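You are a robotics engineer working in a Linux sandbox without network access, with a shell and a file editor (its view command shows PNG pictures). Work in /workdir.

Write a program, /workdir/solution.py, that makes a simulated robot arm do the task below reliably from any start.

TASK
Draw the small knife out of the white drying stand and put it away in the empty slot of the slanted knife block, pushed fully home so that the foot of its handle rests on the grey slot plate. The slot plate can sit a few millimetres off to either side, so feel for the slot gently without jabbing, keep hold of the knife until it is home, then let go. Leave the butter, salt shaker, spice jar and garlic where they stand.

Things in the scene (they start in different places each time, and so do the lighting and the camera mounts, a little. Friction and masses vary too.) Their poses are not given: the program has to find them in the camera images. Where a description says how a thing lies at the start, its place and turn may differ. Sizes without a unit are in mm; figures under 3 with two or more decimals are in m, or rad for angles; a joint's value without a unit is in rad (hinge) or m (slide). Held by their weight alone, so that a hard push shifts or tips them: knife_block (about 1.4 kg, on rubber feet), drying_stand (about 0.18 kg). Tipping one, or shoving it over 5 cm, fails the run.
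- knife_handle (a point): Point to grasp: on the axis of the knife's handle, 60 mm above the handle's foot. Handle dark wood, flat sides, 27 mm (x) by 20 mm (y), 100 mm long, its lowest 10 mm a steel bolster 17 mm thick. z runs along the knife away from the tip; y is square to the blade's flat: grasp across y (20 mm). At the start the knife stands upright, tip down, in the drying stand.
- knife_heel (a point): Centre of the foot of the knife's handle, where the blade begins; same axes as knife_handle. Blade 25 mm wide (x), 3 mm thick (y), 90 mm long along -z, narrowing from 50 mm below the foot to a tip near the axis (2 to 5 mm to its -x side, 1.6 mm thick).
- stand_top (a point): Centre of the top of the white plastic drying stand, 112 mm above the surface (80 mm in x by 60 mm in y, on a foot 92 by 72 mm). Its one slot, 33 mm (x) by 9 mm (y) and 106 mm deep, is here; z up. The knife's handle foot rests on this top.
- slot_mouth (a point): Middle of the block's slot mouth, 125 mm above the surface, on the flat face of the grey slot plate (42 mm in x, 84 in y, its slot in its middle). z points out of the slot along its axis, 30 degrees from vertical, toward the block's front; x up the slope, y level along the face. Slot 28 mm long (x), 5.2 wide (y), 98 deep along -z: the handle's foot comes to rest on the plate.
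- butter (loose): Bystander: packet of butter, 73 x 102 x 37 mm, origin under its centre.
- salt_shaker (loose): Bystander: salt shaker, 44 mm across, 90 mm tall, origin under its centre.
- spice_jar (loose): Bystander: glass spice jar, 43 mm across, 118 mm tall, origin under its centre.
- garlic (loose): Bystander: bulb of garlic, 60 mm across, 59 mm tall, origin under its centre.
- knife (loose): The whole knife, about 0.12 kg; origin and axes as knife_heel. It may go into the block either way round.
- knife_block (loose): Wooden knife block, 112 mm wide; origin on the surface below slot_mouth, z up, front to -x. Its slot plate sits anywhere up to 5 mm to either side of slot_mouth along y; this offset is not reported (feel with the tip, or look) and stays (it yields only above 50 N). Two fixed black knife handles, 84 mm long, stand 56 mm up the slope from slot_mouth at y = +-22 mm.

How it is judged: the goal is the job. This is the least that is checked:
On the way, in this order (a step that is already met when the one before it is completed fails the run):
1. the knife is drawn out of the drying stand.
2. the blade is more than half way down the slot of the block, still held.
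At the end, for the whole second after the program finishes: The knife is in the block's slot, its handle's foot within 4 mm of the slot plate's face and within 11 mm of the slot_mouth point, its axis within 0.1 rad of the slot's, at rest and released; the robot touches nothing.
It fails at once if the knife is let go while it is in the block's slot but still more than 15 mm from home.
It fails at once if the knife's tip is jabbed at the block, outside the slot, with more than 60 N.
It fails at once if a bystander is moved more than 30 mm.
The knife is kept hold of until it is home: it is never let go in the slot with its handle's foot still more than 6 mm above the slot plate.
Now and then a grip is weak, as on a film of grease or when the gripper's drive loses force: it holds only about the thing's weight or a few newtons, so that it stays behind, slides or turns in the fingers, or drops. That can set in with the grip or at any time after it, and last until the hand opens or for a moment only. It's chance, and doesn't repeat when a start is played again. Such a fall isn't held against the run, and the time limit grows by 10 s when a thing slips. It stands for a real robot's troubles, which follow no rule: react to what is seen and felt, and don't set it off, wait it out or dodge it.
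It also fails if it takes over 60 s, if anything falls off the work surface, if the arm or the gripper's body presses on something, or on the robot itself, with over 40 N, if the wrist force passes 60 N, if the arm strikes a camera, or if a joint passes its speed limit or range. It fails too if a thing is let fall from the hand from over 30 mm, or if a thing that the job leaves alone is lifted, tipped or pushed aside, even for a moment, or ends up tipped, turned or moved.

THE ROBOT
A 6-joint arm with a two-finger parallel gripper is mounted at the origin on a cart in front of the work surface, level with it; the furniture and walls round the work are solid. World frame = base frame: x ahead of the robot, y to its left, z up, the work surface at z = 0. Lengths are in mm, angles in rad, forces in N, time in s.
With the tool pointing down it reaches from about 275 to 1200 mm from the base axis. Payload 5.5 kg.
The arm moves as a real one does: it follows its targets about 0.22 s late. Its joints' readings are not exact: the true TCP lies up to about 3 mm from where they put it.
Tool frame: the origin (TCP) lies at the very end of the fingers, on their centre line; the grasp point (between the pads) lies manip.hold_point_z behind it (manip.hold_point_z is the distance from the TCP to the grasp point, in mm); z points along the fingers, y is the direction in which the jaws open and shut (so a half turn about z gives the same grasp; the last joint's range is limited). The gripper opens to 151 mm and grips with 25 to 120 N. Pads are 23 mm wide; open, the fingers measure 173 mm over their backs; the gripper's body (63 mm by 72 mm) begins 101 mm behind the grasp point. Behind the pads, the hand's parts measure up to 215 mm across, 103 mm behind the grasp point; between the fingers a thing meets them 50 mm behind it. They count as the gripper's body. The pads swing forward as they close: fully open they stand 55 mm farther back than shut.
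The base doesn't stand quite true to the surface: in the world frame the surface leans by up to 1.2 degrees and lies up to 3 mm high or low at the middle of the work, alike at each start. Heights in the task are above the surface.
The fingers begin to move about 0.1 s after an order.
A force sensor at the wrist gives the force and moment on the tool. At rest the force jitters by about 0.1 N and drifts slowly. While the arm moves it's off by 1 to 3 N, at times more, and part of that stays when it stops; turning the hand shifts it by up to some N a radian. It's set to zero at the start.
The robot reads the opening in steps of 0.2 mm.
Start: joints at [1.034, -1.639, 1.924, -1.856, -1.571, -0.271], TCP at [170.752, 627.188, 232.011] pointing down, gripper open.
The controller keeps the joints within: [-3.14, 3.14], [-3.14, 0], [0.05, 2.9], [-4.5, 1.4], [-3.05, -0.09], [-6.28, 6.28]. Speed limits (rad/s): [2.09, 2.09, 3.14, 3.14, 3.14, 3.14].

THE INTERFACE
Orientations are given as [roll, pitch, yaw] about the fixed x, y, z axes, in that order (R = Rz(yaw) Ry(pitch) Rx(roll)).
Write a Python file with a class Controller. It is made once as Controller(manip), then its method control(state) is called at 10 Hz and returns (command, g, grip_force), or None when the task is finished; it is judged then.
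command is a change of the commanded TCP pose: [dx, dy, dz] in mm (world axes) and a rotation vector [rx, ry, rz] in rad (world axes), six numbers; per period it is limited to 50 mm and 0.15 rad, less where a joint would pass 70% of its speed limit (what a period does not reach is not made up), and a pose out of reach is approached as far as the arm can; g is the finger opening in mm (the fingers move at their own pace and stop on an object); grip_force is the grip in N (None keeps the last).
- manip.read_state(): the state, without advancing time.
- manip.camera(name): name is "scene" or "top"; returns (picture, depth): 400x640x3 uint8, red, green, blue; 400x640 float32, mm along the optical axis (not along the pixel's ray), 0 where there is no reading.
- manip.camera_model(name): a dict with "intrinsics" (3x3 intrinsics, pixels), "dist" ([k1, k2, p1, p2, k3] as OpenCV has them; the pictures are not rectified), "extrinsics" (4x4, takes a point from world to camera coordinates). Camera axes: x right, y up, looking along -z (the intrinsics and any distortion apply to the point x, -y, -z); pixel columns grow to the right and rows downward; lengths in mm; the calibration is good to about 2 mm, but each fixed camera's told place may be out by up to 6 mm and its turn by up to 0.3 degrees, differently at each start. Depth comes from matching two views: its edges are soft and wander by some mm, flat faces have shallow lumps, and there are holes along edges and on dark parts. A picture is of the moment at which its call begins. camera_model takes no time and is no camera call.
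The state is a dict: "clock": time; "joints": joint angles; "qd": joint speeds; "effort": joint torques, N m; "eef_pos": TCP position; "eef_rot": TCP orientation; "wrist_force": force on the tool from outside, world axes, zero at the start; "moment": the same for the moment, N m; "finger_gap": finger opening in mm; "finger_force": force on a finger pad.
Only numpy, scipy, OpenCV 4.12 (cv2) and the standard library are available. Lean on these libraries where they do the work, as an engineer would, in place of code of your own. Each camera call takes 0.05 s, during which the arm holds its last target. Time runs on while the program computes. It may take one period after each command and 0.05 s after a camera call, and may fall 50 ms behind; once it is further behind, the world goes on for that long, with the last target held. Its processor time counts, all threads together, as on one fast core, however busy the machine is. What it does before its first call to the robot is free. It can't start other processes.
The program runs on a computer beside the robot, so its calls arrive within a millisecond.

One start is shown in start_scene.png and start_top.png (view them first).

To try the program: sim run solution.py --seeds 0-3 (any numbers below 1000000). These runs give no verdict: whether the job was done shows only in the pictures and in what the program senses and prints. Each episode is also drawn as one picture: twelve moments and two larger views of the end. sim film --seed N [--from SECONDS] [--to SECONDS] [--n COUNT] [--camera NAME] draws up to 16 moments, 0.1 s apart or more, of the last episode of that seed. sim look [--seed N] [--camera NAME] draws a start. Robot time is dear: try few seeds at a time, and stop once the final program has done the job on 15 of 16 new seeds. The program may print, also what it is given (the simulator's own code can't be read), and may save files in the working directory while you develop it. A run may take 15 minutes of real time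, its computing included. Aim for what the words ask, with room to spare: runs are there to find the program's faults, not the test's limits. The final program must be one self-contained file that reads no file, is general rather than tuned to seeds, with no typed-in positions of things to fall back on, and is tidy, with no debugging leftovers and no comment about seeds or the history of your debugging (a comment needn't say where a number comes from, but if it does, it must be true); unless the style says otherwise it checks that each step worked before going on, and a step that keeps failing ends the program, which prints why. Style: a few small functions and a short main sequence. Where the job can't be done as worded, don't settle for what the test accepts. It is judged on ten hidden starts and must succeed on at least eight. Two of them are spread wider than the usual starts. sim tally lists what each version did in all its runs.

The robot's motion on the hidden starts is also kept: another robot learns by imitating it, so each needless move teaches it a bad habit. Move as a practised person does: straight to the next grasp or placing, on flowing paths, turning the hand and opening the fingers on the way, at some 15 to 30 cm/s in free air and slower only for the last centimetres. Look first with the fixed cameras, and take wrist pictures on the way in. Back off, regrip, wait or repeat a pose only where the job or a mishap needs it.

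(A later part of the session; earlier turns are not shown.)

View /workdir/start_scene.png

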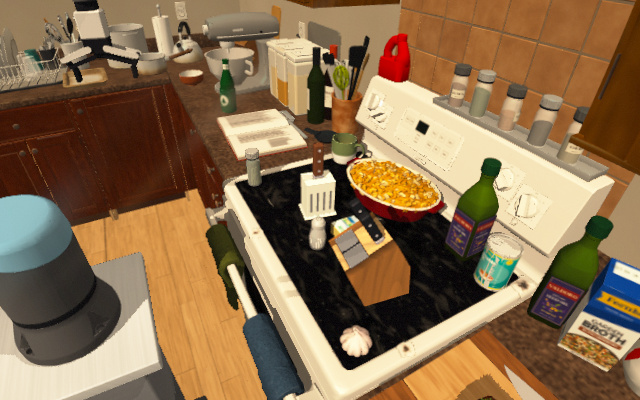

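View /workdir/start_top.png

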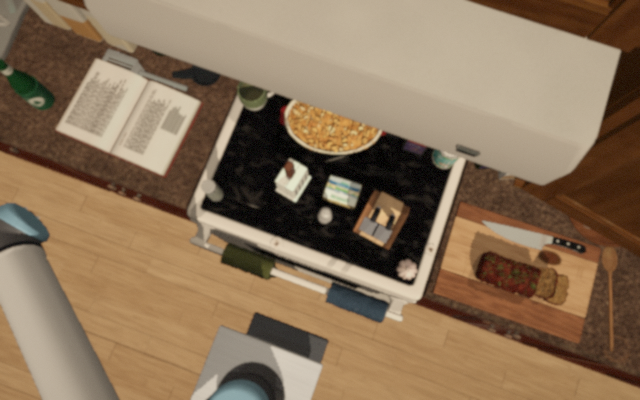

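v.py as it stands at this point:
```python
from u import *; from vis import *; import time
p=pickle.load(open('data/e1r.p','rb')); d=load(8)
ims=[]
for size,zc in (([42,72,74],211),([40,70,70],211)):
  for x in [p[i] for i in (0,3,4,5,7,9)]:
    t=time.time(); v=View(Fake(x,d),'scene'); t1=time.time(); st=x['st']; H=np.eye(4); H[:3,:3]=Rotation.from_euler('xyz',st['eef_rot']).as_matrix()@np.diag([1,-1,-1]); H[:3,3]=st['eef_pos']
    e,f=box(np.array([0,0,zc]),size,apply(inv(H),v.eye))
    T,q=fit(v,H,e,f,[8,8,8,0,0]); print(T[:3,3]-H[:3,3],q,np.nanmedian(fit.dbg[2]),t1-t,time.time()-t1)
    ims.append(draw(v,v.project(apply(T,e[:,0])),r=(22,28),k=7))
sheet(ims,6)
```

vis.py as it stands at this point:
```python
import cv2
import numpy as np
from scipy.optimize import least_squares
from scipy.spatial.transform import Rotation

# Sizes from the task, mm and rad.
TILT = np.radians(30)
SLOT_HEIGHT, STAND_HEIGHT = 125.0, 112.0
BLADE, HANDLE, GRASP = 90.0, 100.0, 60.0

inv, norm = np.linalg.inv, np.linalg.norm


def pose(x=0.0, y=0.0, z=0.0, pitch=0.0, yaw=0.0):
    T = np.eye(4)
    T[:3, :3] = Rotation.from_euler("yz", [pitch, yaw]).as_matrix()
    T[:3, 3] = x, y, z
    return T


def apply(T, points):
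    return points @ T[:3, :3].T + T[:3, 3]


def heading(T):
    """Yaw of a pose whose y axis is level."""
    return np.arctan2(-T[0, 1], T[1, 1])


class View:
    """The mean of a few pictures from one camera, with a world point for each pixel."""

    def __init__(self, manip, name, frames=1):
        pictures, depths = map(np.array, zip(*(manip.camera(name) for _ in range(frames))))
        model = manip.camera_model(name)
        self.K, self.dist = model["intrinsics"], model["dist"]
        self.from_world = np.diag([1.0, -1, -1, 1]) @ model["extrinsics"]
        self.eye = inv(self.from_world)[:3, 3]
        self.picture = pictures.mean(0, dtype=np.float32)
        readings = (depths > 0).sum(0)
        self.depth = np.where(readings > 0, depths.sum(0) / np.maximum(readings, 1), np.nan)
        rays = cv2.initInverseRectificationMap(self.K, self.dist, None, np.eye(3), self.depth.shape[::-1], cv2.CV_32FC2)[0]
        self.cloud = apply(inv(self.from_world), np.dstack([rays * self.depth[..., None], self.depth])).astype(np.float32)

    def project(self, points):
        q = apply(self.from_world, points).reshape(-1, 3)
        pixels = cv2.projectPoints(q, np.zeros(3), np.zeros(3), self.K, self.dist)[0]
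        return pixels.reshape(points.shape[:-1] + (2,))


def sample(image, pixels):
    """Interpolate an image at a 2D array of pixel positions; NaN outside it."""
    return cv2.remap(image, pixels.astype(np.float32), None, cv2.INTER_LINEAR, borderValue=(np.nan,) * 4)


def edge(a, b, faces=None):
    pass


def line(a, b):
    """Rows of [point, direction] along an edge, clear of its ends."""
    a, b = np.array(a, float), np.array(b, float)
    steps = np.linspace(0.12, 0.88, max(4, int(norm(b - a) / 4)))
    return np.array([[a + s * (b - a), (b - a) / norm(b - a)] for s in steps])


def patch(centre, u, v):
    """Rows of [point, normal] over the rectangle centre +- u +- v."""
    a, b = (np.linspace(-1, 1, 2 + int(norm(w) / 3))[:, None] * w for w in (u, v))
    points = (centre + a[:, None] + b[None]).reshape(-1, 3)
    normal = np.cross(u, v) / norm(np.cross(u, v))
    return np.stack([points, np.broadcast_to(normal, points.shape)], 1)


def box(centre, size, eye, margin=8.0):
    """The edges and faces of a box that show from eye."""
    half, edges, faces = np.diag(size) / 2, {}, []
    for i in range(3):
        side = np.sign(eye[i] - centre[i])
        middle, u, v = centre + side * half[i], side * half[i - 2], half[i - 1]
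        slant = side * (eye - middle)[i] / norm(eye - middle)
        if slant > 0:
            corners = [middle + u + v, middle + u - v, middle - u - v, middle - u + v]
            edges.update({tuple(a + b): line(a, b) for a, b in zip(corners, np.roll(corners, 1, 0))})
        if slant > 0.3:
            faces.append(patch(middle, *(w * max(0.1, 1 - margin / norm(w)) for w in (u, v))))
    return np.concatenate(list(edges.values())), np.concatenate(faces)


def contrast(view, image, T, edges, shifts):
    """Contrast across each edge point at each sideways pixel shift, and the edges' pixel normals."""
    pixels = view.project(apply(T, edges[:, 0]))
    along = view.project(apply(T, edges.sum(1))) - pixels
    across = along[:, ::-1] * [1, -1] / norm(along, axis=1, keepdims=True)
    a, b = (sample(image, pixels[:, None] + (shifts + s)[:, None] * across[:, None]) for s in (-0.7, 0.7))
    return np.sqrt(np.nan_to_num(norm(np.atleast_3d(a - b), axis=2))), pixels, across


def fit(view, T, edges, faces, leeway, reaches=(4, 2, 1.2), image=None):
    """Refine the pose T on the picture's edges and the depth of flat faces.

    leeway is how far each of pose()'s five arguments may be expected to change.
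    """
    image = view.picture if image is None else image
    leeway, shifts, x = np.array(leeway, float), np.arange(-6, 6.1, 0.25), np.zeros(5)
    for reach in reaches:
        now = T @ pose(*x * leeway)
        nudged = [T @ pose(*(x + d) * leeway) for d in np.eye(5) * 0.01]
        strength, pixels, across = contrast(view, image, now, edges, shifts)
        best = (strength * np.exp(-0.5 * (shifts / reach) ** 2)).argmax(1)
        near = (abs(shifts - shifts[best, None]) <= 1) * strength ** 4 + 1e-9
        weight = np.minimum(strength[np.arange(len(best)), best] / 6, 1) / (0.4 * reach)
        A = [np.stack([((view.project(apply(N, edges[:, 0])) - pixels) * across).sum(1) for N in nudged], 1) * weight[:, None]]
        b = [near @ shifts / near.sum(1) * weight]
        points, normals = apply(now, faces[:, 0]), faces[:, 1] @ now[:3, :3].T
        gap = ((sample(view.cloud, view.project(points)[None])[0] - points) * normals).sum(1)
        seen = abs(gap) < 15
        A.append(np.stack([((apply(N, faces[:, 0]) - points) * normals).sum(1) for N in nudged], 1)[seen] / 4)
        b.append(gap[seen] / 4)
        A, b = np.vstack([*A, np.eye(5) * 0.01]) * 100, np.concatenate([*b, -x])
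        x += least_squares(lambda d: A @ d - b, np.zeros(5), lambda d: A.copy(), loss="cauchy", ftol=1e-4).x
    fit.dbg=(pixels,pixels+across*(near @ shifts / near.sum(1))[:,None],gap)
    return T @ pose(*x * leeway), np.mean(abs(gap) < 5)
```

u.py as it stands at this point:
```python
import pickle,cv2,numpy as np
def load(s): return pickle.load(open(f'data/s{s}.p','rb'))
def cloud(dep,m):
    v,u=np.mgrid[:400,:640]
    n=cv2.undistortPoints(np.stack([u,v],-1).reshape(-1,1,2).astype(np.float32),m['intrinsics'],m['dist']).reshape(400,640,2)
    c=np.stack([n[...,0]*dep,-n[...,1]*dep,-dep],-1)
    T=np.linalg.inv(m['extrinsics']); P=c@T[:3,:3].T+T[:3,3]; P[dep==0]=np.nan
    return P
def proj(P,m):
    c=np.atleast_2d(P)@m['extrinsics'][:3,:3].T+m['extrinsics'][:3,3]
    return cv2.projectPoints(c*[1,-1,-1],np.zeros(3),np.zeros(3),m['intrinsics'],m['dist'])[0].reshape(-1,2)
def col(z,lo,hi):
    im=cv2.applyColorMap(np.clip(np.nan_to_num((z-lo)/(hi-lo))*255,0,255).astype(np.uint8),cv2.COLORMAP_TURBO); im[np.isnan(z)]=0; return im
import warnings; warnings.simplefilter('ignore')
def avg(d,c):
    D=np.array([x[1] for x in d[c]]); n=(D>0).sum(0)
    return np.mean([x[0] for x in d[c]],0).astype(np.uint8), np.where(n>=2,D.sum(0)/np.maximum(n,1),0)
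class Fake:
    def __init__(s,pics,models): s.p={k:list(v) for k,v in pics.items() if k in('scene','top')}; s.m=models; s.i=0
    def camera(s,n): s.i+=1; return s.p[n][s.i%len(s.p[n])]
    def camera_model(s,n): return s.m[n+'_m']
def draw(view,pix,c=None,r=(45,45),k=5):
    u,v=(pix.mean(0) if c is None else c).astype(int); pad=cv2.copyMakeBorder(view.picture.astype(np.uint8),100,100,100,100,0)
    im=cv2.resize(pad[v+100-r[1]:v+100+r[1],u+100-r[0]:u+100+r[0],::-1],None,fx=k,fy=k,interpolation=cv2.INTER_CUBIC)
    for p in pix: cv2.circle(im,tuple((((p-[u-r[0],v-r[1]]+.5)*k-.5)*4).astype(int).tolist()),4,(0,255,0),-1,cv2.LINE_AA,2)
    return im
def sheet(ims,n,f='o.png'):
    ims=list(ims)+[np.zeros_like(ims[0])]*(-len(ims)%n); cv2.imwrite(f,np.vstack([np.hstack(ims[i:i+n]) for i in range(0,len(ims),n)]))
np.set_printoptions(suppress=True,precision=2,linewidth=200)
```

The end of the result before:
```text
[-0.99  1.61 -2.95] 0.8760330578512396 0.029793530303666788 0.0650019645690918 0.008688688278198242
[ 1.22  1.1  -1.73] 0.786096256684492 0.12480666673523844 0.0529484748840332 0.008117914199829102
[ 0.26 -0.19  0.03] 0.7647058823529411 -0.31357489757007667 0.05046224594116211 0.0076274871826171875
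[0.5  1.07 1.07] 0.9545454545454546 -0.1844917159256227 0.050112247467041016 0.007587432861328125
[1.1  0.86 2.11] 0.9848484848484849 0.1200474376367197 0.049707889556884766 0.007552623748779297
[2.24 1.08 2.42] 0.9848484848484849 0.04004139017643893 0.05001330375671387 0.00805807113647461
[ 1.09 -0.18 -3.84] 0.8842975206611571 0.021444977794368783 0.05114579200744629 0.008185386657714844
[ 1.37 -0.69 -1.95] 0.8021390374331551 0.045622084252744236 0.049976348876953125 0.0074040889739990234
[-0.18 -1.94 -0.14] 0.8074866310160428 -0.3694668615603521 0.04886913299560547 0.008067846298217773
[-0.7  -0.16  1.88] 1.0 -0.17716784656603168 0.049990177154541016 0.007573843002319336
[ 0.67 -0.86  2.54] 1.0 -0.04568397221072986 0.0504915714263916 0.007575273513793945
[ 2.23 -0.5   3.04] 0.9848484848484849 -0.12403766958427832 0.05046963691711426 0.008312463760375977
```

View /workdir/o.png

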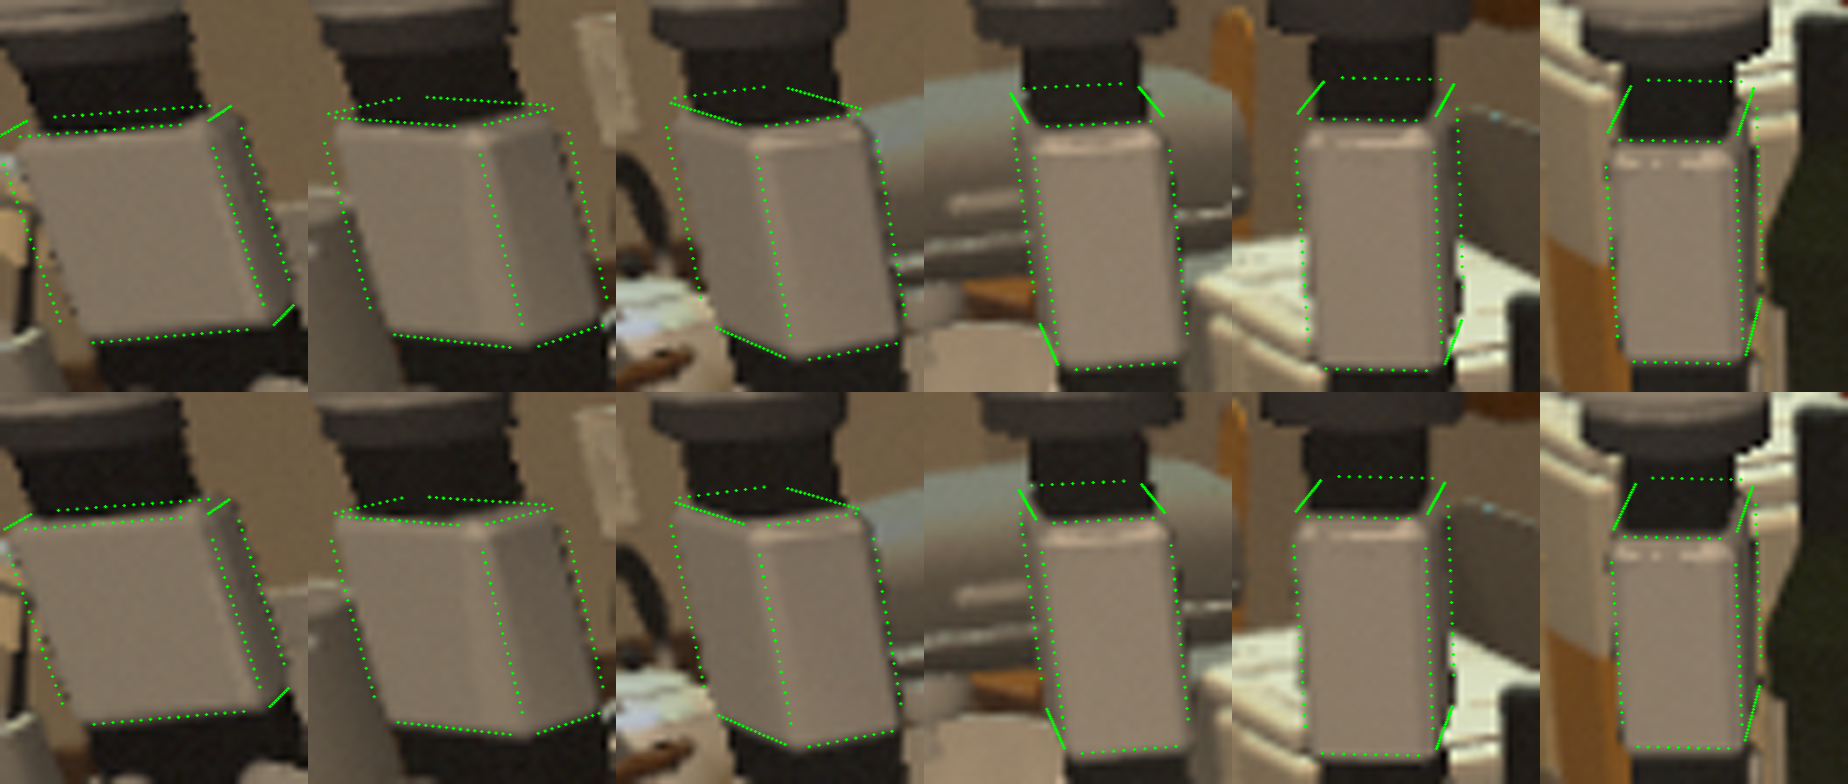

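```bash
cd /workdir; cat > solution.py <<'E'
"""Draw the knife out of the drying stand and push it home in the knife block.

Poses are 4x4 matrices in mm. The hand's pose has its origin at the TCP and z pointing back up
the tool, so that hand, knife and slots all share the same axes when lined up.
"""
import cv2
import numpy as np
from numpy.linalg import inv, norm
from scipy.optimize import least_squares
from scipy.spatial.transform import Rotation

TILT = np.radians(30)
SLOT_HEIGHT, STAND_HEIGHT = 125.0, 112.0
BLADE, HANDLE, GRASP = 90.0, 100.0, 60.0
PERIOD = 0.1
OPEN, GRIP = 60.0, 60.0      # finger opening round the handle, mm; grip, N
TRAVEL_HEIGHT = 258.0        # TCP above the block's handles, wrist below the range hood
HOVER = 22.0                 # tip above a slot when lining up
CELL, MAP_ORIGIN, MAP_SHAPE = 4.0, np.array([280.0, -560.0]), (150, 280)


class Failure(Exception):
    """The job cannot go on."""


class Slip(Exception):
    """The knife is not where the hand should have it."""


# ---------------------------------------------------------------- geometry

def pose(x=0.0, y=0.0, z=0.0, pitch=0.0, yaw=0.0):
    cp, sp, cy, sy = np.cos(pitch), np.sin(pitch), np.cos(yaw), np.sin(yaw)
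    return np.array([[cy * cp, -sy, cy * sp, x], [sy * cp, cy, sy * sp, y], [-sp, 0, cp, z], [0, 0, 0, 1]])


def apply(T, points):
    return points @ T[:3, :3].T + T[:3, 3]


def difference(start, goal):
    """Shift and rotation vector, in world axes, from one pose to another."""
    turn = Rotation.from_matrix(goal[:3, :3] @ start[:3, :3].T)
    return np.r_[goal[:3, 3] - start[:3, 3], turn.as_rotvec()]


def moved(T, change):
    result = pose(*(T[:3, 3] + change[:3]))
    result[:3, :3] = Rotation.from_rotvec(change[3:]).as_matrix() @ T[:3, :3]
    return result


def hand_pose(state):
    T = pose(*state["eef_pos"])
    T[:3, :3] = Rotation.from_euler("xyz", state["eef_rot"]).as_matrix() * [1, -1, -1]
    return T


def outline(*corners):
    """Rows of [point, direction] along a chain of edges, clear of the corners."""
    corners = np.array(corners, float)
    return np.array([[a + s * (b - a), (b - a) / norm(b - a)] for a, b in zip(corners, corners[1:])
                     for s in np.linspace(0.15, 0.85, max(4, int(norm(b - a) / 4)))])


def patch(centre, u, v, step=3.0):
    """Rows of [point, normal] over the rectangle centre +- u +- v."""
    a, b = (np.linspace(-1, 1, 2 + int(norm(w) / step))[:, None] * w for w in (u, v))
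    points = (centre + a[:, None] + b[None]).reshape(-1, 3)
    normal = np.cross(u, v) / norm(np.cross(u, v))
    return np.stack([points, np.broadcast_to(normal, points.shape)], 1)


def column(size_x, size_y, bottom, top, eye):
    """An upright box seen from eye: its side outline, its near lower edges and its near faces."""
    corners = np.array([[1, 1], [-1, 1], [-1, -1], [1, -1]]) * [size_x / 2, size_y / 2]
    sideways = corners @ [-eye[1], eye[0]]
    left, near, right = corners[[sideways.argmin(), (corners @ eye[:2]).argmax(), sideways.argmax()]]
    faces = []
    for end in (left, right):
        along = np.r_[end - near, 0] / 2
        face = patch(np.r_[near, (bottom + top) / 2] + along, along * 0.6, [0, 0, (top - bottom) * 0.35])
        if abs(face[0, 1] @ eye) > 0.3 * norm(eye):
            faces.extend(face)
    sides = np.concatenate([outline([*c, bottom], [*c, top]) for c in (left, right)])
    return sides, outline(*([*c, bottom] for c in (left, near, right))), np.reshape(faces, (-1, 2, 3))


# ---------------------------------------------------------------- vision

class View:
    """The mean of a few pictures from one camera, with a world point for each pixel."""

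    rays = {}

    def __init__(self, manip, name, frames=1):
        self.hand = hand_pose(manip.read_state())
        pictures, depths = map(np.array, zip(*(manip.camera(name) for _ in range(frames))))
        model = manip.camera_model(name)
        self.lens = model["intrinsics"], model["dist"]
        self.from_world = np.diag([1.0, -1, -1, 1]) @ model["extrinsics"]
        self.eye = inv(self.from_world)[:3, 3]
        self.picture = pictures.mean(0, dtype=np.float32)
        readings = (depths > 0).sum(0, dtype=np.float32)
        self.depth = depths.sum(0) / np.where(readings > 0, readings, np.nan)
        if name not in self.rays:
            self.rays[name] = cv2.initInverseRectificationMap(
                *self.lens, None, np.eye(3), self.depth.shape[::-1], cv2.CV_32FC2)[0]
        points = np.dstack([self.rays[name] * self.depth[..., None], self.depth])
        self.cloud = cv2.transform(points, inv(self.from_world)[:3])

    def project(self, points):
        local = apply(self.from_world, points).reshape(-1, 3)
        pixels = cv2.projectPoints(local, np.zeros(3), np.zeros(3), *self.lens)[0]
        return pixels.reshape(points.shape[:-1] + (2,))


def sample(image, pixels):
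    """Interpolate an image at a 2D array of pixel positions; NaN outside it."""
    return cv2.remap(image, pixels.astype(np.float32), None, cv2.INTER_LINEAR, borderValue=(np.nan,) * 4)


def contrast(image, pixels, across):
    """How strong an edge the image has at each pixel position, across the given directions."""
    step = sample(image, pixels + 0.7 * across) - sample(image, pixels - 0.7 * across)
    return np.sqrt(np.nan_to_num(norm(np.atleast_3d(step), axis=2)))


def project_edges(view, T, edges):
    """Pixel positions of edge points, and the pixel directions across them."""
    pixels = view.project(apply(T, edges[:, 0]))
    along = view.project(apply(T, edges.sum(1))) - pixels
    return pixels, along[:, ::-1] * [1, -1] / norm(along, axis=1, keepdims=True)


def edge_errors(view, image, T, nudged, edges, reach):
    """Weighted equations that take edge points to the image's edges, about reach pixels off."""
    shifts = np.arange(-6, 6.1, 0.25)
    pixels, across = project_edges(view, T, edges)
    strength = contrast(image, pixels[:, None] + shifts[:, None] * across[:, None], across[:, None])
    best = (strength * np.exp(-0.5 * (shifts / reach) ** 2)).argmax(1)
    peak = (abs(shifts - shifts[best, None]) <= 1) * strength ** 4 + 1e-9
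    weight = np.minimum(strength[np.arange(len(best)), best] / 6, 1) / (0.4 * reach)
    slopes = [((view.project(apply(N, edges[:, 0])) - pixels) * across).sum(1) for N in nudged]
    return np.column_stack([*slopes, peak @ shifts / peak.sum(1)]) * weight[:, None]


def face_errors(view, T, nudged, faces):
    """Equations, in mm, that take face points to the measured surface."""
    points, normals = apply(T, faces[:, 0]), faces[:, 1] @ T[:3, :3].T
    targets = [apply(N, faces[:, 0]) for N in nudged] + [sample(view.cloud, view.project(points)[None])[0]]
    rows = np.column_stack([((target - points) * normals).sum(1) for target in targets])
    return rows[abs(rows[:, -1]) < 20]


def fit(view, T, faces, edges, leeway, reaches=(4, 2, 1.2), image=None):
    """Refine a pose on the depth of flat faces and on edges in the picture.

    leeway is the change to expect in each argument of pose(). Also returns the share of the
    face points that agree with the depth.
    """
    image, x = view.picture if image is None else image, np.zeros(5)
    for reach in reaches:
        now, nudged = T @ pose(*x * leeway), [T @ pose(*(x + d) * leeway) for d in np.eye(5) * 0.01]
        rows = [face_errors(view, now, nudged, faces) / 4, np.c_[np.eye(5) * 0.01, -x]]
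        if edges is not None:
            rows.append(edge_errors(view, image, now, nudged, edges, reach))
        A, b = np.vstack(rows)[:, :5] * 100, np.vstack(rows)[:, 5]
        x += least_squares(lambda d: A @ d - b, np.zeros(5), lambda d: A.copy(), loss="cauchy").x
    T = T @ pose(*x * leeway)
    return T, (abs(face_errors(view, T, [], faces)) < 5).sum() / len(faces)


def height_map(view):
    points = view.cloud[view.cloud[..., 2] < 300]
    cells = ((points[:, :2] - MAP_ORIGIN) / CELL).round().astype(int)
    inside = ((cells >= 0) & (cells < MAP_SHAPE)).all(1)
    heights = np.zeros(MAP_SHAPE, np.float32)
    np.maximum.at(heights, tuple(cells[inside].T), points[inside, 2])
    return cv2.medianBlur(heights, 3)


def stand_relief(x, y):
    """Heights of the stand and knife from above, and where to compare them."""
    heights = STAND_HEIGHT * ((abs(x) < 40) & (abs(y) < 30)) + 88 * ((abs(x) < 13) & (abs(y) < 10))
    return heights, (abs(x) < 56) & (abs(y) < 46)


def block_relief(x, y):
    """Heights of the block from above, and where to compare them."""
    roof = np.minimum(SLOT_HEIGHT + x * np.tan(TILT), 160 - (x - 60) / np.tan(TILT))
    heights = roof * ((x > -28) & (abs(y) < 56))
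    heights[(abs(x - 20) < 22) & (abs(abs(y) - 22) < 8)] = 205
    return heights, (x > -42) & (x < 100) & (abs(y) < 68)


def match_relief(heights, relief, radius):
    """Rough pose, on the surface, at which a relief best matches the height map."""
    x, y = np.mgrid[-radius:radius + 1, -radius:radius + 1] * CELL
    matches = []
    for yaw in np.radians(np.arange(-90, 90, 10)):
        c, s = np.cos(yaw), np.sin(yaw)
        shape, mask = np.float32(relief(c * x + s * y, c * y - s * x))
        error, _, corner, _ = cv2.minMaxLoc(cv2.matchTemplate(heights, shape, cv2.TM_SQDIFF, mask=mask))
        matches.append((error / mask.sum(), *(MAP_ORIGIN + CELL * (np.array(corner[::-1]) + radius)), yaw))
    _, x, y, yaw = min(matches)
    return pose(x, y, yaw=yaw)


def find_stand(view, rough):
    """Pose of the stand's slot, from a rough pose of the stand."""
    T = rough
    for reaches in ((6, 4), (3, 2, 1.2)):
        sides, _, faces = column(80, 60, 12, STAND_HEIGHT, apply(inv(T), view.eye))
        rim = outline(*([40 * i, 30 * j, STAND_HEIGHT] for i, j in ((1, 1), (-1, 1), (-1, -1), (1, -1), (1, 1))))
        tops = [patch([x, 0, STAND_HEIGHT], [6, 0, 0], [0, 20, 0]) for x in (-26, 26)]
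        T, agreement = fit(view, T, np.concatenate([faces, *tops]), np.concatenate([sides, rim]),
                           [10, 10, 5, 0, 0.2], reaches)
    if agreement < 0.4:
        raise Failure("the drying stand is not to be seen")
    return T @ pose(z=STAND_HEIGHT)


def find_slot(view, rough):
    """Pose of the block's slot, from a rough pose of the block."""
    mouth = pose(z=SLOT_HEIGHT, pitch=-TILT)
    plate = patch(mouth[:3, 3], 12 * mouth[:3, 0], [0, 30, 0])
    side = np.sign(apply(inv(rough), view.eye)[1])
    cheek = patch([55, 56 * side, 70], [25, 0, 0], [0, 0, 45])
    ground = patch([10, 0, 0], [110, 0, 0], [0, 110, 0], 6)
    ground = ground[(ground[:, 0, 1] * side > 70) | (ground[:, 0, 0] < -45)]
    T, agreement = fit(view, rough, np.concatenate([plate, cheek, ground]), None, [15, 15, 5, 0, 0.2])
    red, _, blue = cv2.split(view.picture)
    woodiness = 255 * (red - blue) / (red + blue + 10)
    rim = outline(*apply(mouth, np.array([[21, 42, 0], [-21, 42, 0], [-21, -42, 0], [21, -42, 0], [21, 42, 0]])))
    T, _ = fit(view, T, np.concatenate([plate, ground]), rim, [5, 5, 2, 0, 0.01], image=woodiness)
    if agreement < 0.4:
        raise Failure("the knife block is not to be seen")
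    return T @ mouth @ pose(y=dark_line(view, T @ mouth))


def dark_line(view, plate):
    """Where across the plate the slot's narrow dark line runs."""
    x, y = np.mgrid[-17:17:18j, -8:8:65j]
    grey = sample(view.picture.mean(2), view.project(apply(plate, np.dstack([x, y, 0 * x]))))
    depth = (np.minimum(grey[:, :-32], grey[:, 32:]) - grey[:, 16:-16]).mean(0)
    weights = np.maximum(depth - 0.6 * depth.max(), 0) + 1e-9
    return weights @ y[0, 16:-16] / weights.sum()


def camera_error(view):
    """How far from its reported place the camera sees the hand's grey housing, as a pose."""
    sides, lower, faces = column(40, 70, 176, 242, apply(inv(view.hand), view.eye) - [0, 0, 200])
    seen, agreement = fit(view, view.hand, faces, np.concatenate([sides, lower]), [8, 8, 8, 0, 0], (6, 4, 2, 1.2))
    if agreement < 0.4:
        raise Failure("the hand is not to be seen where the arm reports it")
    return pose(*(seen - view.hand)[:3, 3])
E
cat > v.py <<'E'
from u import *; from solution import *; import time
ims=[];im2=[]
for s in range(12):
    d=load(s); m=Fake(d,d); t=time.time(); top=View(m,'top',2); v=View(m,'scene',4); H=height_map(top)
    a=match_relief(H,stand_relief,18); b=match_relief(H,block_relief,30); t1=time.time()
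    S=find_stand(v,a); B=find_slot(v,b); t2=time.time()
    red,_,blue=cv2.split(top.picture); mouth=pose(z=125,pitch=-TILT); G=B@inv(mouth)
    rim=outline(*apply(mouth,np.array([[10,42,0],[-21,42,0],[-21,-42,0],[10,-42,0]])))
    T,_=fit(top,G,patch(mouth[:3,3],[5,0,3],[0,30,0]),rim,[10,10,5,0,.1],(6,5,4,2,1.2),255*(red-blue)/(red+blue+10))
    yaw=lambda T:np.degrees(np.arctan2(-T[0,1],T[1,1]))
    print(s,S[:3,3],round(yaw(S),1),B[:3,3],round(yaw(B),1),round(yaw(T),1),round(t1-t,2),round(t2-t1,2),'line',round(dark_line(v,B),2))
    rim=outline([21,42,0],[-21,42,0],[-21,-42,0],[21,-42,0],[21,42,0]); ims.append(draw(v,v.project(apply(B,np.r_[rim[:,0],[[18,0,0],[-18,0,0],[0,0,0]]])),r=(26,26),k=6))
    rim=outline([40,30,0],[-40,30,0],[-40,-30,0],[40,-30,0],[40,30,0]); im2.append(draw(v,v.project(apply(S,rim[:,0])),r=(26,26),k=6))
sheet(ims+im2,6)
E
python3 v.py
```

View /workdir/o.png

```text
Traceback (most recent call last):
  File "/workdir/v.py", line 4, in <module>
    d=load(s); m=Fake(d,d); t=time.time(); top=View(m,'top',2); v=View(m,'scene',4); H=height_map(top)
                                               ~~~~^^^^^^^^^^^
  File "/workdir/solution.py", line 97, in __init__
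    self.hand = hand_pose(manip.read_state())
                          ^^^^^^^^^^^^^^^^
AttributeError: 'Fake' object has no attribute 'read_state'
```

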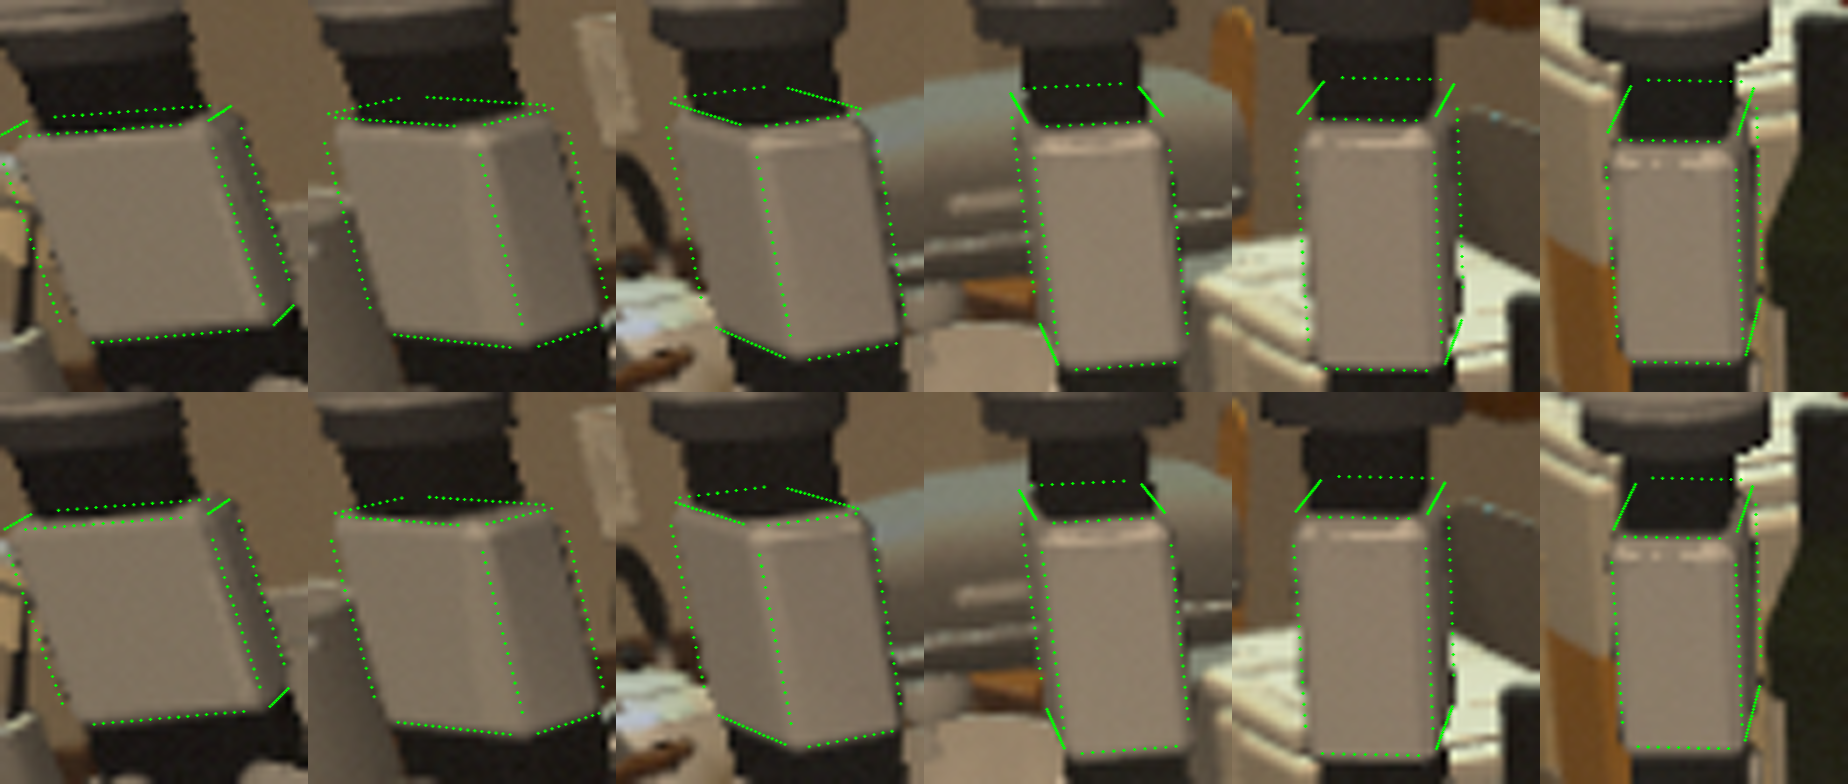

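```bash
cd /workdir; sed -i "s/s.m=models; s.i=0/s.m=models; s.i=0; s.read_state=lambda: pics.get('st') or pics['state']/" u.py; python3 v.py
```

View /workdir/o.png

```text
0 [ 615.83 -103.32  110.68] -7.9 [537.01 164.72 124.  ] 20.2 19.3 0.26 0.03 line 0.01
1 [617.74 203.78 115.36] 17.3 [ 552.09 -182.15  127.48] -18.2 -19.3 0.17 0.03 line -0.0
2 [631.39 222.02 112.55] -29.5 [ 531.34 -169.77  123.89] -15.5 -16.9 0.16 0.03 line 0.01
3 [ 580.77 -125.74  109.92] -23.7 [523.02 164.76 122.33] 4.2 4.7 0.16 0.03 line -0.01
4 [567.93 106.05 111.12] -22.1 [ 569.37 -155.07  124.5 ] -15.9 -17.5 0.16 0.03 line 0.01
5 [ 551.47 -208.35  108.28] -31.9 [525.35 169.63 120.72] -7.7 -7.4 0.15 0.03 line 0.0
6 [562.35 187.06 115.36] -12.4 [ 550.09 -166.12  128.87] -4.5 -6.3 0.15 0.03 line 0.0
7 [ 598.18 -203.25  108.86] 22.7 [534.98 196.1  123.15] -9.6 -10.6 0.15 0.03 line 0.01
8 [587.19 193.31 108.47] -28.9 [ 531.47 -172.77  123.03] -4.3 -5.7 0.15 0.03 line 0.0
9 [ 633.7  -245.85  113.7 ] 29.4 [554.14 203.96 128.3 ] 12.7 11.2 0.15 0.03 line 0.0
10 [630.99 212.92 115.49] 24.8 [ 573.97 -175.68  127.56] -13.8 -15.3 0.15 0.03 line -0.0
11 [643.74 190.08 107.77] -30.9 [ 522.23 -162.66  120.72] -18.1 -18.8 0.15 0.03 line 0.0
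```

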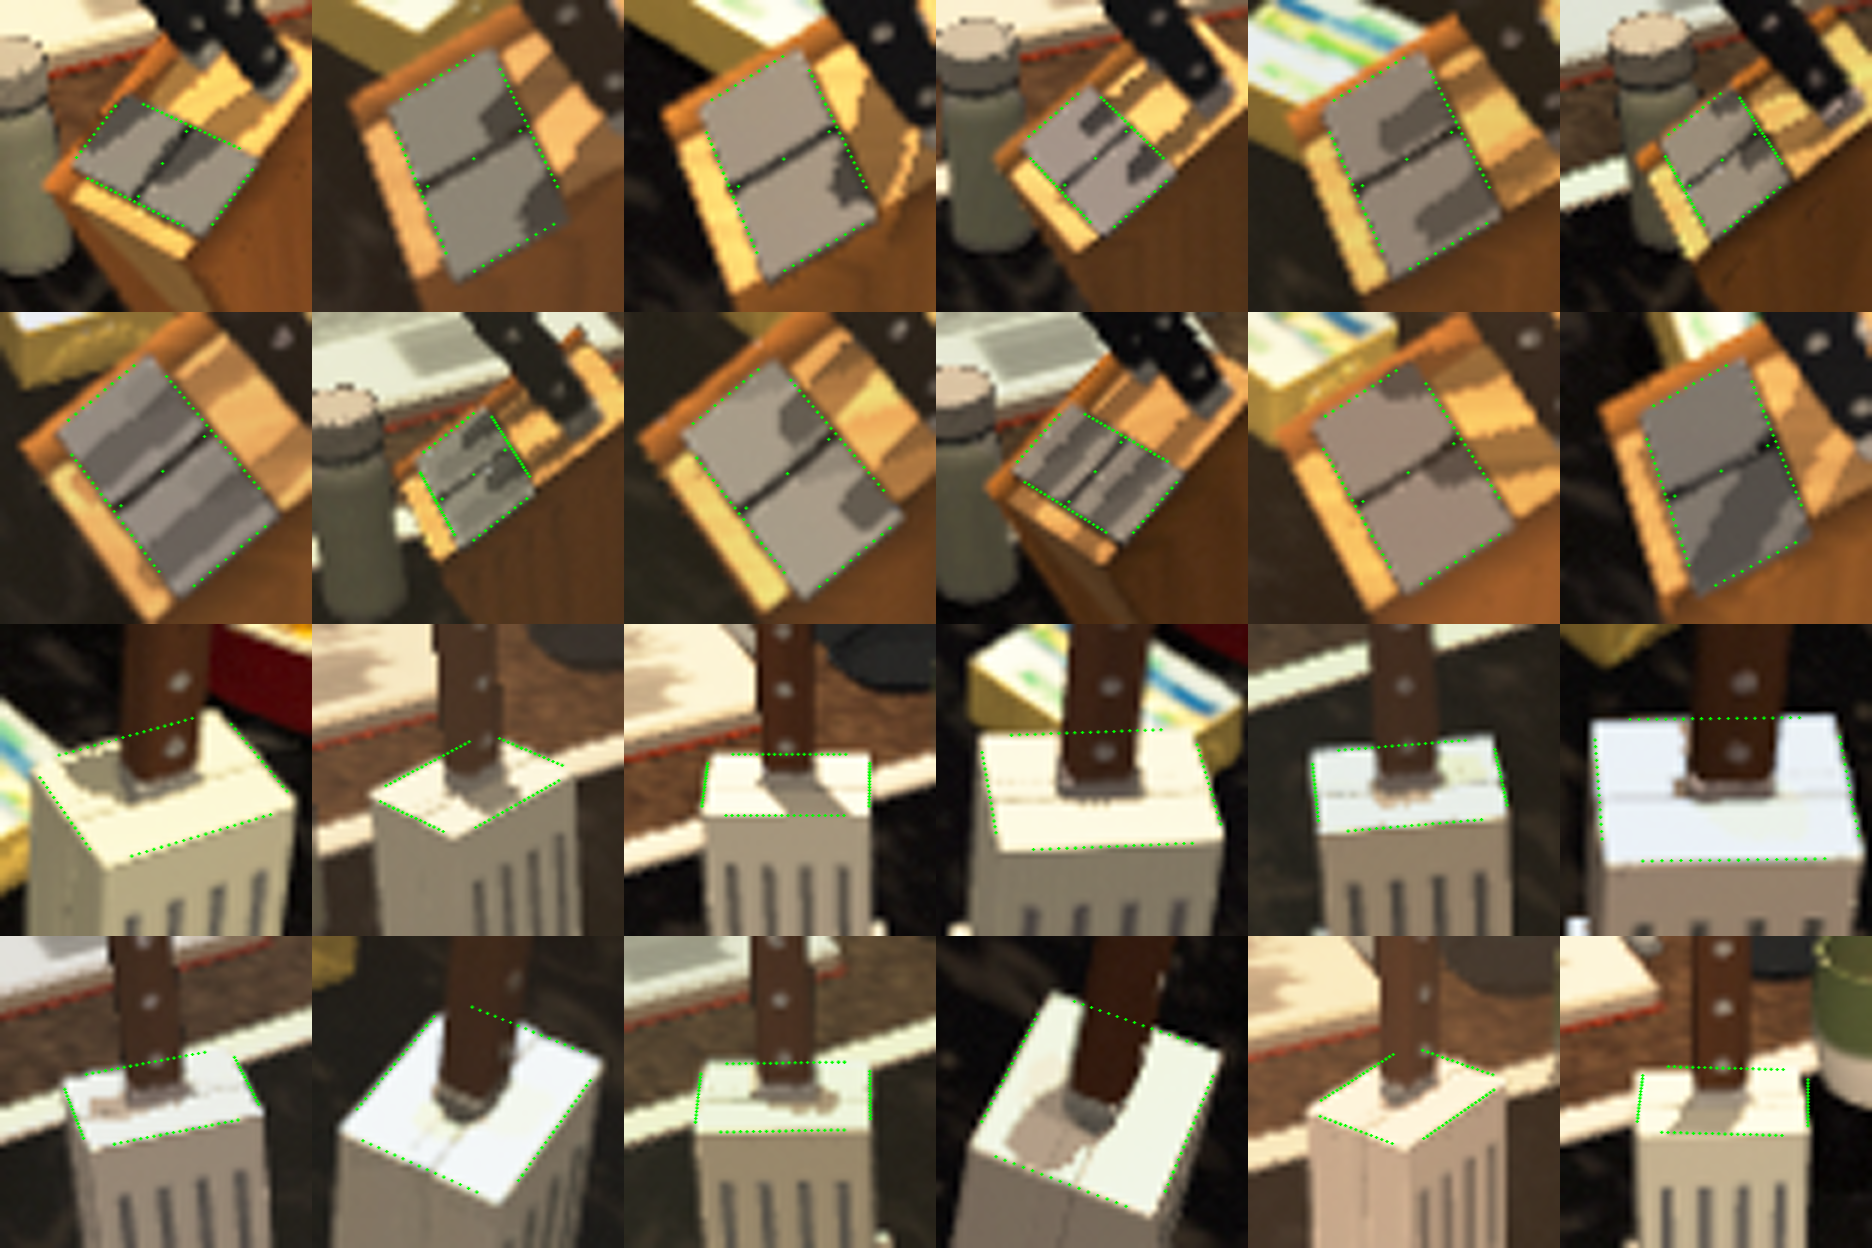

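```bash
cd /workdir; python3 - <<'E'
s=open('solution.py').read()
s=s.replace('''    red, _, blue = cv2.split(view.picture)
    woodiness = 255 * (red - blue) / (red + blue + 10)
''','').replace('image=woodiness','image=view.brown')
s=s.replace('''        readings = (depths''','''        red, _, blue = cv2.split(self.picture)
        self.brown = 255 * (red - blue) / (red + blue + 10)
        readings = (depths''')
s=s.replace("HOVER = 22.0                 # tip above a slot when lining up","HOVER = 40.0                 # tip above the block's slot at the end of the carry")
s+='''

def knife_shape(eye, blade, handle):
    """Faces and edges of the knife, with so many mm of blade and of handle showing."""
    sides, wood_end, faces = column(27, 20, 10, handle, eye - [0, 0, 20])
    edges = np.concatenate([sides, wood_end, *(outline([x, 0, 0], [x, 0, -50]) for x in (-12.5, 12.5))])
    if abs(eye[1]) > 0.3 * norm(eye):
        faces = np.concatenate([faces, patch([0, 0, -25], [5, 0, 0], [0, 0, 22])])
    return faces[faces[:, 0, 2] > -blade], edges[edges[:, 0, 2] > -blade], wood_end[:, 0]


def search_knife(view, expected, pitches, slides, blade):
    """The best of a grid of poses, turned about the grasp point and slid from the expected one.

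    It scores edges near the plane of the blade and the change from brown wood to grey steel.
    """
    offsets = np.array([(x, 0, z) for x in range(-8, 9, 2) for z in slides], float)
    in_plane = np.uint8(abs(cv2.transform(view.cloud, inv(expected)[1:2])) < 18)
    near = cv2.dilate(in_plane, np.ones((7, 7), np.uint8)).astype(np.float32)
    found = []
    for pitch in pitches:
        T = expected @ pose(z=GRASP, pitch=pitch) @ pose(z=-GRASP)
        _, edges, wood_end = knife_shape(apply(inv(T), view.eye), blade, 30)
        shifts = (view.project(apply(T, offsets)) - view.project(T[:3, 3]))[:, None]
        pixels, across = project_edges(view, T, edges)
        strength = np.minimum(contrast(view.picture, pixels + shifts, across), 8) * sample(near, pixels + shifts)
        wood, steel = (sample(view.brown, view.project(apply(T, wood_end + [0, 0, z])) + shifts) for z in (5, -5))
        score = np.nan_to_num(strength.mean(1) / 8 + np.clip(wood - steel, -50, 50).mean(1) / 100)
        found.append((score.max(), T @ pose(*offsets[score.argmax()])))
    return max(found, key=lambda f: f[0])


def find_knife(view, expected, pitches=(0,), slides=range(-56, 15, 2), blade=BLADE, handle=36):
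    """The knife's pose near the expected one, or None if it is not there."""
    score, T = search_knife(view, expected, pitches, slides, blade)
    faces, edges, _ = knife_shape(apply(inv(T), view.eye), blade, handle)
    T, agreement = fit(view, T, faces, edges, [3, 1.5, 3, 0.02, 0], (2, 1.2))
    print('   knife', round(score,2), round(agreement,2), (inv(expected)@T)[:3,3].round(1), round(np.degrees(lean(inv(expected)@T)),1)) #DBG
    return T if score > 0.7 and agreement > 0.3 else None


def lean(T):
    """Pitch of a pose about its y axis."""
    return np.arctan2(-T[2, 0], T[2, 2])


# ---------------------------------------------------------------- motion

class Arm:
    """Makes commands out of smooth strokes, which may overlap so that one flows into the next."""

    def __init__(self, state):
        self.state, self.gap = state, OPEN
        self.target = self.goal = hand_pose(state)
        self.strokes = []

    @property
    def hand(self):
        return hand_pose(self.state)

    def aim(self, goal, speed=220.0):
        """Add a stroke, at this mean speed, from where the present ones end to goal."""
        change = difference(self.goal, goal)
        seconds = max(norm(change[:3]) / speed, norm(change[3:]) / 0.6, norm(change[:3]) ** 0.5 / 13, 0.2)
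        progress = np.linspace(0, 1, 1 + int(np.ceil(seconds / PERIOD)))
        self.strokes.append(list(np.diff(progress ** 2 * (3 - 2 * progress))[:, None] * change))
        self.goal = goal

    def command(self, change):
        self.target = moved(self.target, change)
        return change, self.gap, GRIP

    def nudge(self, shift):
        """A command that drops all strokes and shifts the target."""
        command = self.command(np.r_[shift, 0, 0, 0])
        self.strokes, self.goal = [], self.target
        return command

    def flow(self, left=0):
        """Follow the strokes until only so many periods of them are left."""
        while max(map(len, self.strokes), default=0) > left:
            yield from self.step()

    def step(self, periods=1):
        for _ in range(periods):
            self.strokes = [stroke for stroke in self.strokes if stroke]
            yield self.command(sum((stroke.pop(0) for stroke in self.strokes), np.zeros(6)))
            if norm(self.state["wrist_force"]) > 30:
                raise Failure("the hand has run into something")

    def brake(self):
        self.strokes = [[stroke[0] * 0.6, stroke[0] * 0.25] for stroke in self.strokes if stroke]
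        yield from self.flow()
        self.goal = self.target
        yield from self.step(3)


class Controller:
    def __init__(self, manip):
        self.manip, self.arm, self.steps = manip, None, self.job()
        self.nominal_grip = pose(z=manip.hold_point_z - GRASP)

    def control(self, state):
        self.arm = self.arm or Arm(state)
        self.arm.state = state
        try:
            return next(self.steps, None)
        except Failure as why:
            print("Giving up:", why)

    def job(self):
        self.survey()
        for _ in range(4):
            try:
                yield from self.grasp(self.stand)
                yield from self.draw()
                yield from self.carry()
                yield from self.insert(self.slot)
                yield from self.release()
                print("The knife is home in the block.")
                return
            except Slip as why:
                print("Starting over:", why)
                yield from self.recover()
        raise Failure("the knife keeps slipping")

    def survey(self):
        """Find the two slots. They and the knife are kept in the scene camera's coordinates."""
        heights, view = height_map(View(self.manip, "top")), View(self.manip, "scene", 3)
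        self.slot = find_slot(view, match_relief(heights, block_relief, 30))
        self.stand = find_stand(view, match_relief(heights, stand_relief, 18))
        if self.stand[:3, 1] @ self.slot[:3, 1] < 0:
            self.stand = self.stand @ pose(yaw=np.pi)
        self.to_camera, self.grip = np.eye(4), self.nominal_grip

    def hand_for(self, knife):
        return inv(self.to_camera) @ knife @ inv(self.grip)

    def knife_at(self, hand):
        return self.to_camera @ hand @ self.grip

    def check_held(self):
        if not 14 < self.arm.state["finger_gap"] < 24:
            raise Slip("the knife is not between the fingers")

    def look_at_knife(self, **search):
        """Measure how the knife sits in the hand; returns how far its tip has moved there."""
        self.check_held()
        view = View(self.manip, "scene")
        hand = self.to_camera @ view.hand
        knife = find_knife(view, hand @ self.nominal_grip, **search)
        if knife is None:
            raise Slip("the knife is not to be seen in the hand")
        before, self.grip = self.grip, inv(hand) @ knife
        return norm((self.grip - before) @ [0, 0, -BLADE, 1])

    def grasp(self, knife):
        """Come down over the handle, correcting the camera by the hand's own image, and close."""
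        arm, self.grip = self.arm, self.nominal_grip
        arm.gap = OPEN
        above = self.hand_for(knife)
        above[2, 3] = TRAVEL_HEIGHT
        arm.aim(above)
        yield from arm.flow(left=2)
        arm.aim(self.hand_for(knife))
        yield from arm.flow(left=4)
        self.to_camera = camera_error(View(self.manip, "scene"))
        print('   cam', self.to_camera[:3,3].round(1)) #DBG
        arm.aim(self.hand_for(knife))
        yield from arm.flow()
        yield from arm.step(1)
        arm.gap = 0.0
        yield from arm.step(5)
        self.check_held()

    def draw(self):
        """Lift the blade clear of the stand and see that the knife has come along."""
        self.arm.aim(self.hand_for(self.stand @ pose(z=BLADE + 14)))
        yield from self.arm.flow()
        if self.look_at_knife(blade=50) > 9:
            raise Slip("the knife is staying behind in the stand")

    def carry(self):
        """Take the knife over to the block, watching how it sits in the fingers."""
        arm, swing = self.arm, np.radians(np.arange(-39, 13, 3))
        arm.aim(self.hand_for(self.slot @ pose(z=BLADE + HOVER)))
        for left in (8, 1):
            yield from arm.flow(left)
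            self.look_at_knife(pitches=-swing)
            if abs(lean(self.grip)) > 0.14:
                raise Slip("the knife has turned in the fingers")
            arm.aim(self.hand_for(self.slot @ pose(z=BLADE + HOVER)))
        arm.aim(self.hand_for(self.slot @ pose(z=BLADE + 14)))
        yield from arm.flow()
        self.look_at_knife(pitches=-swing)
        arm.aim(self.hand_for(self.slot @ pose(z=BLADE + 4)), speed=30)
        yield from arm.flow()

    def feel(self, slot):
        """Heel position, commanded heel position and contact force, in a slot's axes."""
        heel, target = ((inv(slot) @ self.knife_at(T))[:3, 3] for T in (self.arm.hand, self.arm.target))
        force = (self.arm.state["wrist_force"] - self.free_force) @ slot[:3, :3]
        print('   %.1f'%self.arm.state['clock'],heel.round(1),target.round(1),force.round(1)) #DBG
        return heel, target, force

    def insert(self, slot):
        self.free_force = self.arm.state["wrist_force"]
        yield from self.find_mouth(slot)
        yield from self.push_home(slot)

    def find_mouth(self, slot):
        """Lower the tip; where it lands beside the slot, slide it lightly to and fro until it drops in."""
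        turns = [3.5, -3.5, 7, -7, 10, -10]
        while turns:
            self.check_held()
            heel, target, force = self.feel(slot)
            if heel[2] < BLADE - 4 and force[2] < 2:
                return
            shift = [0, 0, -0.9]
            if force[2] > 2:
                shift = [0, np.clip(turns[0] - target[1], -0.7, 0.7), heel[2] + force[2] / 12 - 0.55 - target[2]]
                if abs(turns[0] - target[1]) < 0.7:
                    turns.pop(0)
            yield self.arm.nudge(slot[:3, :3] @ shift)
        raise Failure("the tip has not found the slot")

    def push_home(self, slot):
        """Slide the blade down, yielding to side forces, until the handle's foot bears."""
        speed = 1.0
        while True:
            self.check_held()
            heel, target, force = self.feel(slot)
            if force[2] > 8 or heel[2] < -14:
                break
            speed = min(speed + 2, np.clip(0.4 * target[2], 0.9, 7))
            give = 0.15 * (force[:2] - np.clip(force[:2], -0.8, 0.8))
            yield self.arm.nudge(slot[:3, :3] @ [*give, -speed])
        yield self.arm.nudge(slot[:3, 2] * (heel[2] + force[2] / 12 - 0.6 - target[2]))
        self.feel(slot)
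        knife = find_knife(View(self.manip, "scene"), slot, slides=range(-4, 90, 2), blade=0)
        if knife is None or (inv(slot) @ knife)[2, 3] > 3:
            raise Failure("the knife is not home")

    def release(self):
        self.arm.gap = OPEN
        yield from self.arm.step(3)
        self.arm.aim(self.arm.goal @ pose(z=85))
        yield from self.arm.flow()
        yield from self.arm.step(2)

    def recover(self):
        yield from self.arm.brake()
        for i in range(6):
            View(self.manip,"scene"); View(self.manip,"top"); print(self.arm.state['finger_gap'],self.arm.state['finger_force'])
            yield from self.arm.step(3)
        raise Failure("no recovery")
'''
open('solution.py','w').write(s)
E
cat > mk.py <<'E'
# builds dev.py = solution.py + picture logging (+ optional extra file)
import sys
s=open('solution.py').read()+'''

import pickle, os, sys as _s
np.set_printoptions(suppress=True,linewidth=200)
class Spy:
    def __init__(s,m): s.m=m; s.hold_point_z=m.hold_point_z; s.n=0; s.read_state=m.read_state; s.camera_model=m.camera_model; s.dir=None
    def camera(s,n):
        st=s.m.read_state(); r=s.m.camera(n)
        if s.dir is None:
            s.dir='/workdir/data/r%d'%abs(s.m.camera_model('scene')['extrinsics'][0,3]*100); os.makedirs(s.dir,exist_ok=True); print(s.dir)
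            for f in os.listdir(s.dir): os.remove(s.dir+'/'+f)
        c=s.c; pickle.dump({'st':st,n:[r],n+'_m':s.m.camera_model(n),'c':{k:v for k,v in vars(c).items() if isinstance(v,np.ndarray)}},open('%s/%02d_%s.p'%(s.dir,s.n,n),'wb')); s.n+=1
        return r
_C=Controller
class Controller(_C):
    def __init__(s,m): sp=Spy(m); sp.c=s; super().__init__(sp); s.last=0; s.worst=0
    def control(s,st):
        if st['clock']-s.last>.16: print('   late %.2f at %.2f'%(st['clock']-s.last,st['clock']))
        s.last=st['clock']
        return super().control(st)
'''
for f in sys.argv[1:]: s+=open(f).read()
open('dev.py','w').write(s)
E
python3 mk.py; sim run dev.py --seeds 9
```

```text
seed 9: ran (15.68 s, 0.28 s of it while the program computed)
  peaks (forces smoothed over 0.04 s; joint_speed as a share of its limit): {'wrist_N': 28.27, 'joint_speed': 0.36}
  printed:
    /workdir/data/r48573
       late 0.58 at 0.58
       cam [-7.2  0.9  3.4]
       knife 1.11 0.75 [-1.7  0.3  1.3] 0.9
       knife 1.29 0.64 [-0.1 -2.1  2.1] -1.6
       knife 1.43 0.77 [-1.2 -1.  -0.1] -1.6
       knife 1.42 0.79 [-0.9 -1.6  1.3] -1.0
       10.0 [ 0.  -0.2 99.9] [ 0.   0.1 94. ] [0. 0. 0.]
       10.1 [-0.2  0.  97. ] [ 0.   0.1 93.1] [-0.1  0.2  0.4]
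       10.2 [-0.2  0.1 94.9] [ 0.   0.1 92.2] [-0.1  0.4  0.3]
       10.3 [-0.2  0.1 93.5] [ 0.   0.1 91.3] [-0.   0.1  0.1]
       10.4 [-0.2  0.1 92.4] [ 0.   0.1 90.4] [-0.   0.1  0.3]
       10.5 [-0.2  0.2 91.4] [ 0.   0.1 89.5] [-0.1  0.2  0.4]
       10.6 [-0.2  0.2 90.4] [ 0.   0.1 88.6] [-0.1  0.1  0.2]
       10.7 [-0.2  0.2 89.5] [ 0.   0.1 87.7] [0.1 0.1 0.3]
       10.8 [-0.2  0.2 88.6] [ 0.   0.1 86.8] [0.1 0.2 0.4]
       10.9 [-0.2  0.2 87.7] [ 0.   0.1 85.9] [-0.  -0.   0.5]
       11.0 [-0.2  0.2 86.8] [ 0.   0.1 85. ] [-0.1  0.2  0.3]
       11.1 [-0.2  0.2 85.9] [ 0.   0.1 84.1] [-0.2  0.1  0.6]
       11.1 [-0.2  0.2 85.9] [ 0.   0.1 84.1] [-0.2  0.1  0.6]
       11.2 [-0.2  0.2 84.9] [ 0.   0.1 81.1] [0.  0.1 0.5]
       11.3 [-0.1  0.2 83.2] [ 0.   0.1 76.1] [-0.   0.   0.6]
       11.4 [-0.   0.1 80.1] [ 0.   0.1 69.1] [-0.1  0.2  0.9]
       11.5 [-0.   0.1 75.3] [ 0.   0.1 62.1] [ 0.2 -0.2  0.6]
       11.6 [-0.   0.1 69.3] [ 0.   0.1 55.1] [-0.8 -0.1  0.4]
       11.7 [-0.   0.1 62.7] [-0.   0.1 48.1] [-0.2  0.1 -0.1]
       11.8 [-0.   0.1 55.9] [-0.   0.1 41.1] [0.3 0.  0.7]
       11.9 [-0.  0. 49.] [-0.   0.1 34.1] [ 0.  -0.3  0.7]
       12.0 [-0.  0. 42.] [-0.   0.1 27.1] [-0. -1.  1.]
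       12.1 [-0.  -0.  35.1] [-0.   0.1 20.1] [-0.4 -0.5  0.5]
       12.2 [-0.  -0.1 28.1] [-0.   0.1 13.1] [-0.1 -1.8  0.6]
       12.3 [-0.  -0.1 21.1] [-0.  -0.   7.9] [ 0.3 -1.2  0.6]
       12.4 [-0.1 -0.2 14.8] [-0.  -0.1  4.7] [-0.1 -1.5  0.7]
       12.5 [-0.1 -0.2  9.9] [-0.  -0.2  2.8] [-0.1 -1.9  0.4]
       12.6 [-0.2 -0.3  6.3] [-0.  -0.4  1.7] [-0.  -1.5  0.3]
       12.7 [-0.2 -0.4  3.9] [-0.  -0.5  0.8] [-0.2 -1.8  0.5]
       12.8 [-0.2 -0.5  2.3] [-0.  -0.6 -0.1] [-1.7 -1.1  7.2]
       12.9 [ 0.8 -0.6  1.6] [-0.1 -0.7 -1. ] [-4.6  0.7 26.8]
       13.0 [ 1.4 -0.8  1.1] [-0.1 -0.7  3.3] [-4.1  1.7 29.4]
       knife 1.38 1.0 [ 3.9  2.5 -0.8] 0.0
    The knife is home in the block.
seed 9 drawn, picture: /workdir/pics/film_14_9.png
1 run
```

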